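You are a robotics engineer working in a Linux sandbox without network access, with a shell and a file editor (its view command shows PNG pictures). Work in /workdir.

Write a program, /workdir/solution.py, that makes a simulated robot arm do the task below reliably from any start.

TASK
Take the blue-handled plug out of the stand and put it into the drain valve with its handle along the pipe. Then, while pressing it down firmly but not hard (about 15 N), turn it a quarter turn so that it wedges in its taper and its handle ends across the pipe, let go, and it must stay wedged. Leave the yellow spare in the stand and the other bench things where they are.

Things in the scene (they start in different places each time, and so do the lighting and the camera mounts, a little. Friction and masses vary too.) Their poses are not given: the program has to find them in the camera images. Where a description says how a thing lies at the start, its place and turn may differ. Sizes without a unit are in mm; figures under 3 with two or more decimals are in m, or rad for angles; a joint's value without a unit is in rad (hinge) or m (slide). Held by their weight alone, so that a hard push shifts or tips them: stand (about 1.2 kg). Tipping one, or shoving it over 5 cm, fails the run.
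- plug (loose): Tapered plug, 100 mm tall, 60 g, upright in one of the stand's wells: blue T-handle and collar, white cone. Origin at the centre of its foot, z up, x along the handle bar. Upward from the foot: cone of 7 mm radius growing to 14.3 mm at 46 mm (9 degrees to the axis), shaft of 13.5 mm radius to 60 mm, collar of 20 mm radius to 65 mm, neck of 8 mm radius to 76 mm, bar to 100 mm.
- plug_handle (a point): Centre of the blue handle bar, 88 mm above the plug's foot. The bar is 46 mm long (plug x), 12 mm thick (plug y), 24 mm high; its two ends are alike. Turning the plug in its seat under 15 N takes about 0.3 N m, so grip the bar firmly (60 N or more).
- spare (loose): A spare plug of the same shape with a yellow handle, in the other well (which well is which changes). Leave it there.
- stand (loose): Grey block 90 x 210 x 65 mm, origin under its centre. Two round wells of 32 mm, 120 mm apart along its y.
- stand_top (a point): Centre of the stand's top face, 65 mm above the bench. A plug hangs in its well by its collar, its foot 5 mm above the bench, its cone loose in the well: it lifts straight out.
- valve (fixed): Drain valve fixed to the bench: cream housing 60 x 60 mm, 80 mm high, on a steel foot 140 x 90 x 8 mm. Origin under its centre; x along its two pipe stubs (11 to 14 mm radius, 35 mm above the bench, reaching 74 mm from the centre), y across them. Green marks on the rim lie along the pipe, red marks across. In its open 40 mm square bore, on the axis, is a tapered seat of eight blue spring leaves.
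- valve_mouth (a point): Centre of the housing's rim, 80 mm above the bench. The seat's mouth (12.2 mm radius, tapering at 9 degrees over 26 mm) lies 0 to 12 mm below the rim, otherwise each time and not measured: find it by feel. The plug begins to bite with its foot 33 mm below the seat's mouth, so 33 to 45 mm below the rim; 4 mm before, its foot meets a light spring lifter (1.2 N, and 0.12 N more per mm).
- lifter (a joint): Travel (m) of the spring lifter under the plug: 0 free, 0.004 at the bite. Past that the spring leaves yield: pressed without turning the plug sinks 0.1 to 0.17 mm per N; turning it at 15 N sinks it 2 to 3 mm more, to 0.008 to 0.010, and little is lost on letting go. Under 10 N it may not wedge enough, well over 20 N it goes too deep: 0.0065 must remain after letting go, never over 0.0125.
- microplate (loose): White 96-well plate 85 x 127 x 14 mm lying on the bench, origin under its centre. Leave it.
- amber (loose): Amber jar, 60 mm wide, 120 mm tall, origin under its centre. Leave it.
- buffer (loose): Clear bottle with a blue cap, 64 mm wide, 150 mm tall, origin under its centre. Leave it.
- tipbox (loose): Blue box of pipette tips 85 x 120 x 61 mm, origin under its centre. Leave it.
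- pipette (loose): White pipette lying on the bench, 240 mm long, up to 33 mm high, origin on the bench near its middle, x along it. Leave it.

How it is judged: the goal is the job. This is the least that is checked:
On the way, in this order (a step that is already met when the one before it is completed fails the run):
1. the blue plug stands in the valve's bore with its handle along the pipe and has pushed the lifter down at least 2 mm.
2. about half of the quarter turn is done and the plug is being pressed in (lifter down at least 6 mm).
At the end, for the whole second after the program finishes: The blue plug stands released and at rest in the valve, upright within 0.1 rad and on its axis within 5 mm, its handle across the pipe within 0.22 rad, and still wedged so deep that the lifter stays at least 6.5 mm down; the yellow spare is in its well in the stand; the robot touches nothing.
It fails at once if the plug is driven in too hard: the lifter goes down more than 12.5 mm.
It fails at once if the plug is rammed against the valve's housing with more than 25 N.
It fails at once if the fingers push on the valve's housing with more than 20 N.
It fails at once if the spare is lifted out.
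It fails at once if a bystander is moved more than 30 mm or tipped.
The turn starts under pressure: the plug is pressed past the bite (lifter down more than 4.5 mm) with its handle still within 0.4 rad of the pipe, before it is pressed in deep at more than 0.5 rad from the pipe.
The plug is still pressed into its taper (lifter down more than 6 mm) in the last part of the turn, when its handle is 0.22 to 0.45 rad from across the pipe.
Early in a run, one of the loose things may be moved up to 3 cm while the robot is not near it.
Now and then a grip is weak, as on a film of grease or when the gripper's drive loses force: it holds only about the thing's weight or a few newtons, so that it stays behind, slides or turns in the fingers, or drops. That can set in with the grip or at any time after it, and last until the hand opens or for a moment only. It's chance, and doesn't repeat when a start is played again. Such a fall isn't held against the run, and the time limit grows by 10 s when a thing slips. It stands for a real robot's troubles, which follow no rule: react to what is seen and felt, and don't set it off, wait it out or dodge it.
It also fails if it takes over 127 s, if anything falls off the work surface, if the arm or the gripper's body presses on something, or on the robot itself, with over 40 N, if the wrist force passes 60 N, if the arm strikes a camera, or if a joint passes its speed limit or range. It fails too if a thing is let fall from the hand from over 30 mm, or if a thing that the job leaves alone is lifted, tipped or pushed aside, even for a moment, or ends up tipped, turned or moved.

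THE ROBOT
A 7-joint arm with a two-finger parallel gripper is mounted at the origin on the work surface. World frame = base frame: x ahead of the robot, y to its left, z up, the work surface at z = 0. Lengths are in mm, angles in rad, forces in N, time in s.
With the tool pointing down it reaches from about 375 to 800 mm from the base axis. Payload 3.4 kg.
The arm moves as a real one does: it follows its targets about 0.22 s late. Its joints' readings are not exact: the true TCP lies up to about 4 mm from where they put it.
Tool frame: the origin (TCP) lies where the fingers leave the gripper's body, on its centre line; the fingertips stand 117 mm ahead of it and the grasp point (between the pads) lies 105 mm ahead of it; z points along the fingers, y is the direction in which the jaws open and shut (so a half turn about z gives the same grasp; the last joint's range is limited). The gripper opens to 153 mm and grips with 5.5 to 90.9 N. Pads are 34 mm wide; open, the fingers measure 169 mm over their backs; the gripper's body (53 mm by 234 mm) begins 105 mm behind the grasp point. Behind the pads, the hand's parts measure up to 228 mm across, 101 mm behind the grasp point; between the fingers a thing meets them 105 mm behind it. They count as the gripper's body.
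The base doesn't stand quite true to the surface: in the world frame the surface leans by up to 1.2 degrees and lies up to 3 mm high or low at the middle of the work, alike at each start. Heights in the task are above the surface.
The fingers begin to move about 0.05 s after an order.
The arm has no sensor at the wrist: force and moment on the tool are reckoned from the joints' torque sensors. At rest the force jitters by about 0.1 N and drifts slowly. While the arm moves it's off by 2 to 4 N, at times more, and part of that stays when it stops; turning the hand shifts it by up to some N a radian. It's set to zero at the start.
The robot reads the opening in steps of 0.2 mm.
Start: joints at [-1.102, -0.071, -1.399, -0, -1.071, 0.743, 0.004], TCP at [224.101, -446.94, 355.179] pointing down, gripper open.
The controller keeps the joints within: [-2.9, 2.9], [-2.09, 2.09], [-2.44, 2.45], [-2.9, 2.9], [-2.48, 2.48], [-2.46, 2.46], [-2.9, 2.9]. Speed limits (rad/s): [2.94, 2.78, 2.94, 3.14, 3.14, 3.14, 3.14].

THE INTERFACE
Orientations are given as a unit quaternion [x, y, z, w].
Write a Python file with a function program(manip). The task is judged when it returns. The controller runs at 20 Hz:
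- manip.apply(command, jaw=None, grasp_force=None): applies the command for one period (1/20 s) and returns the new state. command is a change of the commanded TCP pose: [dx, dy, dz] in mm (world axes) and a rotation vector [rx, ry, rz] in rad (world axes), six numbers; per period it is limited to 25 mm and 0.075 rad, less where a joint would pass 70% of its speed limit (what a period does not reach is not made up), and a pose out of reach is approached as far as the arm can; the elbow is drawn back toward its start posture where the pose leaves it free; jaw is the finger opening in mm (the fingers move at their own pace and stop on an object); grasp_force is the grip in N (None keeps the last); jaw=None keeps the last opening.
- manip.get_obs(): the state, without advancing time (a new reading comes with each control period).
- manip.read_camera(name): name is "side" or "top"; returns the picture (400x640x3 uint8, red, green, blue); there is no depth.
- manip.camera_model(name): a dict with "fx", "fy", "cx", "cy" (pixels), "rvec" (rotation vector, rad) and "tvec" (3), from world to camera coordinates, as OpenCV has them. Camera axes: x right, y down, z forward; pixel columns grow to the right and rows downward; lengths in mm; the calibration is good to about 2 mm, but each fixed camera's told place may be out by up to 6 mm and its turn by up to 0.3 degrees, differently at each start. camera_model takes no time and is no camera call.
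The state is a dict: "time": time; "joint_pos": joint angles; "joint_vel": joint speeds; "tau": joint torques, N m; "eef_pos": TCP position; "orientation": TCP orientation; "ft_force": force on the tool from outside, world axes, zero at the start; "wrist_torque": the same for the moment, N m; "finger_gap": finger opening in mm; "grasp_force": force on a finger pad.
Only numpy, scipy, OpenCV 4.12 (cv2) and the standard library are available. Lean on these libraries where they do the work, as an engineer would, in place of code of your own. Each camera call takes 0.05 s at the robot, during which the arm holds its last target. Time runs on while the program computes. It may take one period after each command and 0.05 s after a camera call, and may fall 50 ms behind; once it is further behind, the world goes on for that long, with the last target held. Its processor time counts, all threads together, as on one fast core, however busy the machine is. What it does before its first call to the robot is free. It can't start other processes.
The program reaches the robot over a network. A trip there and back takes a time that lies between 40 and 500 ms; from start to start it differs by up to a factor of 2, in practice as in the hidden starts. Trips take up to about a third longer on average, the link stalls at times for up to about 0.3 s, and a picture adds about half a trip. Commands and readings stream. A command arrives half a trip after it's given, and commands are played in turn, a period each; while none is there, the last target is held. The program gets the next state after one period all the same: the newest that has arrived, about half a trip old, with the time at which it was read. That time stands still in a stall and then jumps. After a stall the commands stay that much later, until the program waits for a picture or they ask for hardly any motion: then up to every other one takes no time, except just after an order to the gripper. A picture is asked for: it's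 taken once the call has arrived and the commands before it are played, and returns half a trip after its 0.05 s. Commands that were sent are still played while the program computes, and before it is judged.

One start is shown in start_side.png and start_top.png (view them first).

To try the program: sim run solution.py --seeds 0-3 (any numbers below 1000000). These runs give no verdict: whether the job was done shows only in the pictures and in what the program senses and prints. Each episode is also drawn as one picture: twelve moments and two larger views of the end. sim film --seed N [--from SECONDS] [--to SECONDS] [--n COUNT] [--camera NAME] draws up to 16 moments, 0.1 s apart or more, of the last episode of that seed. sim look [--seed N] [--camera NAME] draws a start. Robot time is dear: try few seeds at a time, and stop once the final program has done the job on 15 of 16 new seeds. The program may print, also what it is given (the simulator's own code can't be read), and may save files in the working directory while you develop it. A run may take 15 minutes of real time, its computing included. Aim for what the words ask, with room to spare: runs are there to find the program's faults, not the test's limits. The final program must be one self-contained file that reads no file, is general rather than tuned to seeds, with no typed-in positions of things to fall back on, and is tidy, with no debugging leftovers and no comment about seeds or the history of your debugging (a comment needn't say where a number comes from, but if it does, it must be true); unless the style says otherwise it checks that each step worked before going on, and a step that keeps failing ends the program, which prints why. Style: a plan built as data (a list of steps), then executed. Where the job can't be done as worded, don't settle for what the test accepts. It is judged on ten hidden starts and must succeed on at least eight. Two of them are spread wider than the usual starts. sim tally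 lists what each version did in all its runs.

View /workdir/start_side.png

View /workdir/start_top.png

```bash
cd /workdir; ls -la; sim --help; sim run --help; sim look --help; sim film --help; nproc; python3 -V
```

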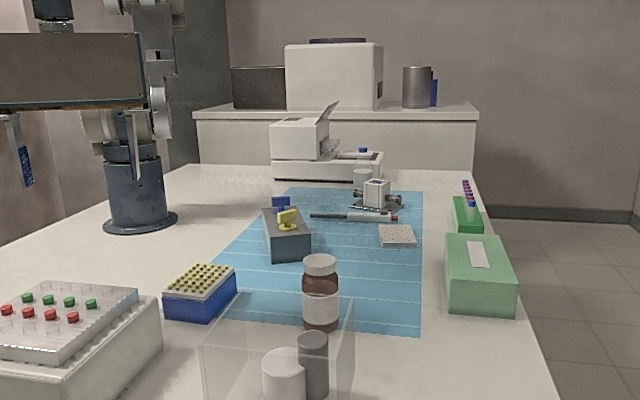

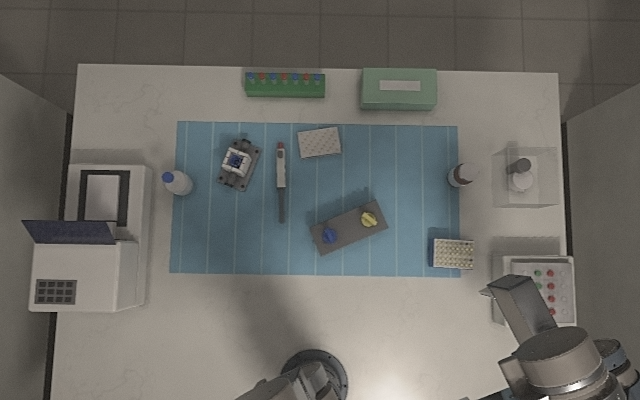

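```text
total 680
drwxr-xr-x  3 agent agent   4096 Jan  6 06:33 .
drwxr-xr-x 23 root  root    4096 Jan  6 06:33 ..
drwxr-xr-x  2 agent agent   4096 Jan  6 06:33 pics
-rw-r--r--  1 agent agent 354900 Jan  1  1970 start_side.png
-rw-r--r--  1 agent agent 324236 Jan  1  1970 start_top.png
usage: sim [-h] {run,look,film,tally} ...

positional arguments:
  {run,look,film,tally}

options:
  -h, --help            show this help message and exit
usage: sim run [-h] [--seeds SEEDS] [--film] program

positional arguments:
  program

options:
  -h, --help     show this help message and exit
  --seeds SEEDS
  --film
usage: sim look [-h] [--seed SEED] [--camera CAMERA]

options:
  -h, --help       show this help message and exit
  --seed SEED
  --camera CAMERA
usage: sim film [-h] [--seed SEED] [--from START] [--to STOP] [--n N]
                [--camera CAMERA]

options:
  -h, --help       show this help message and exit
  --seed SEED
  --from START
  --to STOP
  --n N
  --camera CAMERA
4
Python 3.13.15
```

```bash
cd /workdir; ls pics; sim look --seed 1; sim look --seed 2 --camera top; ls pics; sim tally; python3 -c "
import cv2
for n,(x0,y0,x1,y1) in dict(top=(200,120,400,270),side=(240,150,440,280)).items():
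    im=cv2.imread(f'start_{n}.png')[y0:y1,x0:x1]
    cv2.imwrite(f'z_{n}.png',cv2.resize(im,None,fx=6,fy=6,interpolation=cv2.INTER_CUBIC))
"; pip list 2>/dev/null
```

View /workdir/z_top.png

View /workdir/z_side.png

```text
picture: /workdir/pics/look_1.png
picture: /workdir/pics/look_2.png
look_1.png
look_2.png
no runs yet
```

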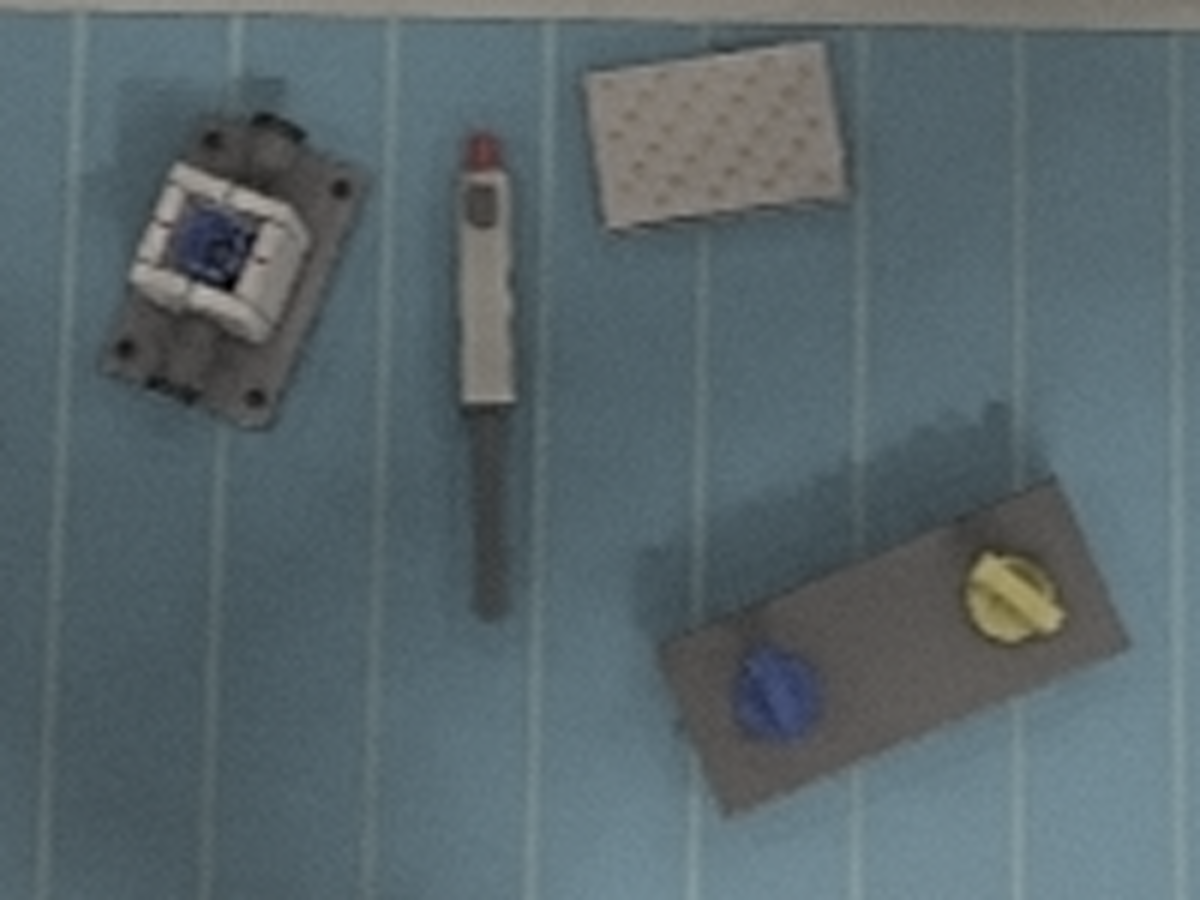

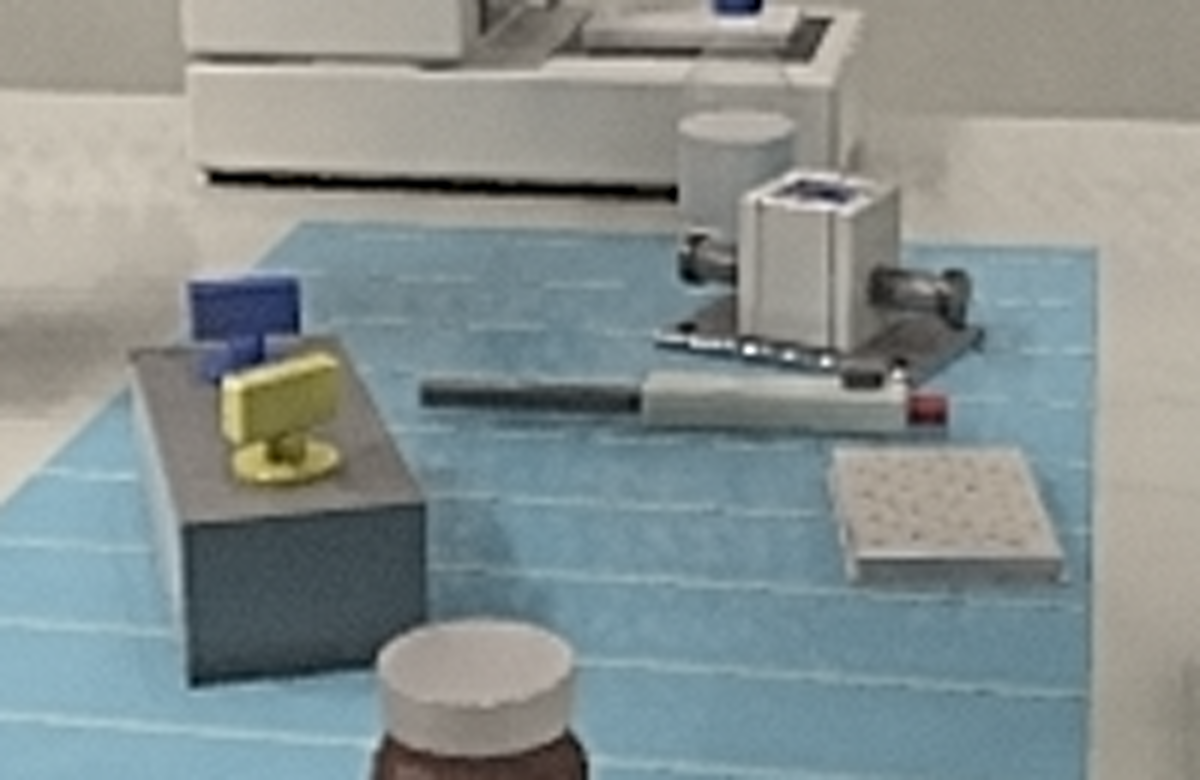

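View /workdir/pics/look_1.png

View /workdir/pics/look_2.png

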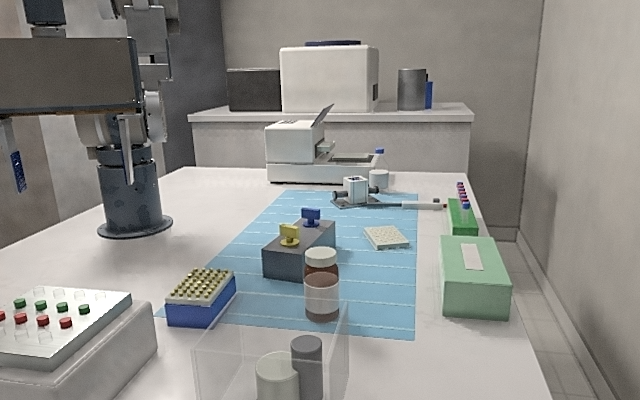

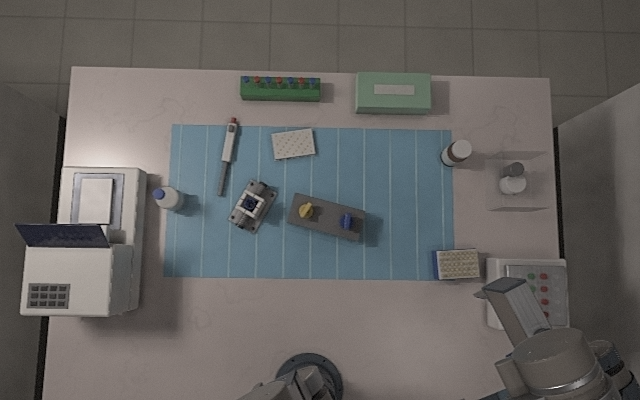

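```bash
cd /workdir; mkdir -p data; cat > cap.py <<'E'
import numpy as np, pickle, time, os, glob
def program(manip):
    d={'cam':{n:manip.camera_model(n) for n in('top','side')},'top':[],'side':[],'obs':manip.get_obs()}
    for i in range(3):
        for n in('top','side'):
            d[n].append(manip.read_camera(n))
    o=manip.get_obs()
    k=len(glob.glob('/workdir/data/c*.pkl'))
    name='/workdir/data/c_%d.pkl'%int(abs(d['cam']['top']['tvec'][0])*1000)
    pickle.dump(d,open(name,'wb'))
    print(name,o['time'],d['cam'])
    if k==0: print(o)
E
time sim run cap.py --seeds 0-11; ls data pics
```

```text
seed 0: ran (5.84 s)
  peaks (forces smoothed over 0.04 s; joint_speed as a share of its limit): {'wrist_N': 0.06, 'joint_speed': 0.0}
  printed:
    /workdir/data/c_16075.pkl 4.3083 {'top': {'fx': 451.78520939943195, 'fy': 451.78520939943195, 'cx': 317.92273667835656, 'cy': 199.38929717593365, 'rvec': array([ 2.14702329, -2.16353515,  0.12833053]), 'tvec': array([ -16.07523977,  545.47381742, 1272.03136568])}, 'side': {'fx': 457.8540775198576, 'fy': 457.8540775198576, 'cx': 322.7800651377768, 'cy': 205.2445575181837, 'rvec': array([ 1.84204256,  0.20146937, -0.13732918]), 'tvec': array([-526.63983813,   40.7318358 , 1289.01357436])}}
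seed 1: ran (5.48 s)
  peaks (forces smoothed over 0.04 s; joint_speed as a share of its limit): {'wrist_N': 0.06, 'joint_speed': 0.0}
  printed:
    /workdir/data/c_6275.pkl 3.9667 {'top': {'fx': 451.78520939943195, 'fy': 451.78520939943195, 'cx': 317.92273667835656, 'cy': 199.38929717593365, 'rvec': array([ 2.12644083, -2.17100554,  0.13191042]), 'tvec': array([   6.27540563,  541.26565198, 1290.74997528])}, 'side': {'fx': 457.8540775198576, 'fy': 457.8540775198576, 'cx': 322.7800651377768, 'cy': 205.2445575181837, 'rvec': array([ 1.86210322,  0.1687121 , -0.16406983]), 'tvec': array([-525.3644838 ,   58.60694377, 1281.20453407])}}
    {'time': 3.9667, 'joint_pos': array([-1.10229485e+00, -7.04807895e-02, -1.39860337e+00,  7.91213295e-05,
           -1.07124420e+00,  7.42788127e-01,  3.69773635e-03]), 'joint_vel': array([-7.02988024e-04, -5.04667407e-05, -5.30361484e-04,  6.80875908e-04,
           -1.63683478e-04, -7.51007246e-04, -5.53168019e-05]), 'tau': array([-1.02827557e-01, -3.69015985e+01,  4.32782904e+01, -1.41207805e+00,
            3.39295143e+00, -6.49192898e-02,  6.27321637e-03]), 'eef_pos': array([ 224.11362698, -446.89417333,  355.00293127]), 'orientation': array([ 5.25231173e-01,  8.50959538e-01,  1.79521319e-04, -2.19719748e-04]), 'ft_force': array([-0.07239108,  0.16328113,  0.12880838]), 'wrist_torque': array([ 0.01213612, -0.00122302,  0.00306731]), 'grasp_force': 0.0, 'finger_gap': 152.96300000000002}
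seed 2: ran (5.77 s)
  peaks (forces smoothed over 0.04 s; joint_speed as a share of its limit): {'wrist_N': 0.06, 'joint_speed': 0.0}
  printed:
    /workdir/data/c_27856.pkl 4.25 {'top': {'fx': 451.78520939943195, 'fy': 451.78520939943195, 'cx': 317.92273667835656, 'cy': 199.38929717593365, 'rvec': array([ 2.17976685, -2.1458449 ,  0.15674165]), 'tvec': array([ -27.8563144 ,  548.10673459, 1296.43991768])}, 'side': {'fx': 457.8540775198576, 'fy': 457.8540775198576, 'cx': 322.7800651377768, 'cy': 205.2445575181837, 'rvec': array([ 1.88270457,  0.20412308, -0.12807897]), 'tvec': array([-533.13085031,   27.12804021, 1280.92007978])}}
seed 3: ran (5.82 s)
  peaks (forces smoothed over 0.04 s; joint_speed as a share of its limit): {'wrist_N': 0.06, 'joint_speed': 0.0}
  printed:
    /workdir/data/c_6183.pkl 4.275 {'top': {'fx': 451.78520939943195, 'fy': 451.78520939943195, 'cx': 317.92273667835656, 'cy': 199.38929717593365, 'rvec': array([ 2.18726468, -2.13833079,  0.09287527]), 'tvec': array([  -6.18388993,  525.00856924, 1310.96529037])}, 'side': {'fx': 457.8540775198576, 'fy': 457.8540775198576, 'cx': 322.7800651377768, 'cy': 205.2445575181837, 'rvec': array([ 1.84471195,  0.1994564 , -0.13753695]), 'tvec': array([-512.68507806,   47.20137586, 1262.43793414])}}
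seed 4: ran (6.05 s)
  peaks (forces smoothed over 0.04 s; joint_speed as a share of its limit): {'wrist_N': 0.06, 'joint_speed': 0.0}
  printed:
    /workdir/data/c_6394.pkl 4.5 {'top': {'fx': 451.78520939943195, 'fy': 451.78520939943195, 'cx': 317.92273667835656, 'cy': 199.38929717593365, 'rvec': array([ 2.15368811, -2.130974  ,  0.12224461]), 'tvec': array([  -6.39445088,  545.63774526, 1292.88739098])}, 'side': {'fx': 457.8540775198576, 'fy': 457.8540775198576, 'cx': 322.7800651377768, 'cy': 205.2445575181837, 'rvec': array([ 1.85242059,  0.23112326, -0.16859651]), 'tvec': array([-490.42964777,   46.1734807 , 1331.94350447])}}
seed 5: ran (5.24 s)
  peaks (forces smoothed over 0.04 s; joint_speed as a share of its limit): {'wrist_N': 0.06, 'joint_speed': 0.0}
  printed:
    /workdir/data/c_8847.pkl 3.6833 {'top': {'fx': 451.78520939943195, 'fy': 451.78520939943195, 'cx': 317.92273667835656, 'cy': 199.38929717593365, 'rvec': array([ 2.14712649, -2.18091446,  0.13985776]), 'tvec': array([  -8.84725183,  534.23138127, 1287.17651124])}, 'side': {'fx': 457.8540775198576, 'fy': 457.8540775198576, 'cx': 322.7800651377768, 'cy': 205.2445575181837, 'rvec': array([ 1.84505991,  0.1671864 , -0.16073643]), 'tvec': array([-511.70649446,   83.93924232, 1279.87563775])}}
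seed 6: ran (4.32 s)
  peaks (forces smoothed over 0.04 s; joint_speed as a share of its limit): {'wrist_N': 0.06, 'joint_speed': 0.0}
  printed:
    /workdir/data/c_29736.pkl 2.8583 {'top': {'fx': 451.78520939943195, 'fy': 451.78520939943195, 'cx': 317.92273667835656, 'cy': 199.38929717593365, 'rvec': array([ 2.17667339, -2.1496626 ,  0.11344809]), 'tvec': array([ -29.7360202 ,  547.45532516, 1292.14281301])}, 'side': {'fx': 457.8540775198576, 'fy': 457.8540775198576, 'cx': 322.7800651377768, 'cy': 205.2445575181837, 'rvec': array([ 1.83200524,  0.23443092, -0.13464248]), 'tvec': array([-508.39534674,   48.84019067, 1299.9081563 ])}}
seed 7: ran (6.06 s)
  peaks (forces smoothed over 0.04 s; joint_speed as a share of its limit): {'wrist_N': 0.06, 'joint_speed': 0.0}
  printed:
    /workdir/data/c_11264.pkl 4.5083 {'top': {'fx': 451.78520939943195, 'fy': 451.78520939943195, 'cx': 317.92273667835656, 'cy': 199.38929717593365, 'rvec': array([ 2.17190875, -2.11103614,  0.12400947]), 'tvec': array([ -11.26483903,  540.34048572, 1273.53238831])}, 'side': {'fx': 457.8540775198576, 'fy': 457.8540775198576, 'cx': 322.7800651377768, 'cy': 205.2445575181837, 'rvec': array([ 1.86963604,  0.16818376, -0.16478462]), 'tvec': array([-503.64953507,   50.60136638, 1297.24706588])}}
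seed 8: ran (4.85 s)
  peaks (forces smoothed over 0.04 s; joint_speed as a share of its limit): {'wrist_N': 0.06, 'joint_speed': 0.0}
  printed:
    /workdir/data/c_40849.pkl 3.375 {'top': {'fx': 451.78520939943195, 'fy': 451.78520939943195, 'cx': 317.92273667835656, 'cy': 199.38929717593365, 'rvec': array([ 2.19960638, -2.14756841,  0.13642697]), 'tvec': array([ -40.84980957,  541.24697706, 1295.20376707])}, 'side': {'fx': 457.8540775198576, 'fy': 457.8540775198576, 'cx': 322.7800651377768, 'cy': 205.2445575181837, 'rvec': array([ 1.86032157,  0.20341146, -0.15544762]), 'tvec': array([-523.37948121,   59.51515695, 1309.65911313])}}
seed 9: ran (4.21 s)
  peaks (forces smoothed over 0.04 s; joint_speed as a share of its limit): {'wrist_N': 0.06, 'joint_speed': 0.0}
  printed:
    /workdir/data/c_1975.pkl 2.7667 {'top': {'fx': 451.78520939943195, 'fy': 451.78520939943195, 'cx': 317.92273667835656, 'cy': 199.38929717593365, 'rvec': array([ 2.12150558, -2.18044069,  0.13787597]), 'tvec': array([   1.97544113,  552.50480861, 1293.88852884])}, 'side': {'fx': 457.8540775198576, 'fy': 457.8540775198576, 'cx': 322.7800651377768, 'cy': 205.2445575181837, 'rvec': array([ 1.85575114,  0.22637258, -0.13458966]), 'tvec': array([-529.73086708,   36.08181756, 1289.30021159])}}
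seed 10: ran (5.21 s)
  peaks (forces smoothed over 0.04 s; joint_speed as a share of its limit): {'wrist_N': 0.06, 'joint_speed': 0.0}
  printed:
    /workdir/data/c_36021.pkl 3.7 {'top': {'fx': 451.78520939943195, 'fy': 451.78520939943195, 'cx': 317.92273667835656, 'cy': 199.38929717593365, 'rvec': array([ 2.20274367, -2.14978808,  0.0950531 ]), 'tvec': array([ -36.02132125,  520.34570155, 1320.32668955])}, 'side': {'fx': 457.8540775198576, 'fy': 457.8540775198576, 'cx': 322.7800651377768, 'cy': 205.2445575181837, 'rvec': array([ 1.8598137 ,  0.23596598, -0.13573654]), 'tvec': array([-527.25880544,   42.5753021 , 1296.14654864])}}
seed 11: ran (6.21 s)
  peaks (forces smoothed over 0.04 s; joint_speed as a share of its limit): {'wrist_N': 0.06, 'joint_speed': 0.0}
  printed:
    /workdir/data/c_5691.pkl 4.65 {'top': {'fx': 451.78520939943195, 'fy': 451.78520939943195, 'cx': 317.92273667835656, 'cy': 199.38929717593365, 'rvec': array([ 2.14019732, -2.1557871 ,  0.11283312]), 'tvec': array([   5.69179025,  539.81395646, 1304.42973761])}, 'side': {'fx': 457.8540775198576, 'fy': 457.8540775198576, 'cx': 322.7800651377768, 'cy': 205.2445575181837, 'rvec': array([ 1.86733364,  0.21653135, -0.162992  ]), 'tvec': array([-499.46253938,   49.77011883, 1319.17329998])}}
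12 run
data:
c_11264.pkl
c_16075.pkl
c_1975.pkl
c_27856.pkl
c_29736.pkl
c_36021.pkl
c_40849.pkl
c_5691.pkl
c_6183.pkl
c_6275.pkl
c_6394.pkl
c_8847.pkl

pics:
look_1.png
look_2.png

real	0m33.018s
user	0m0.029s
sys	0m0.004s
```

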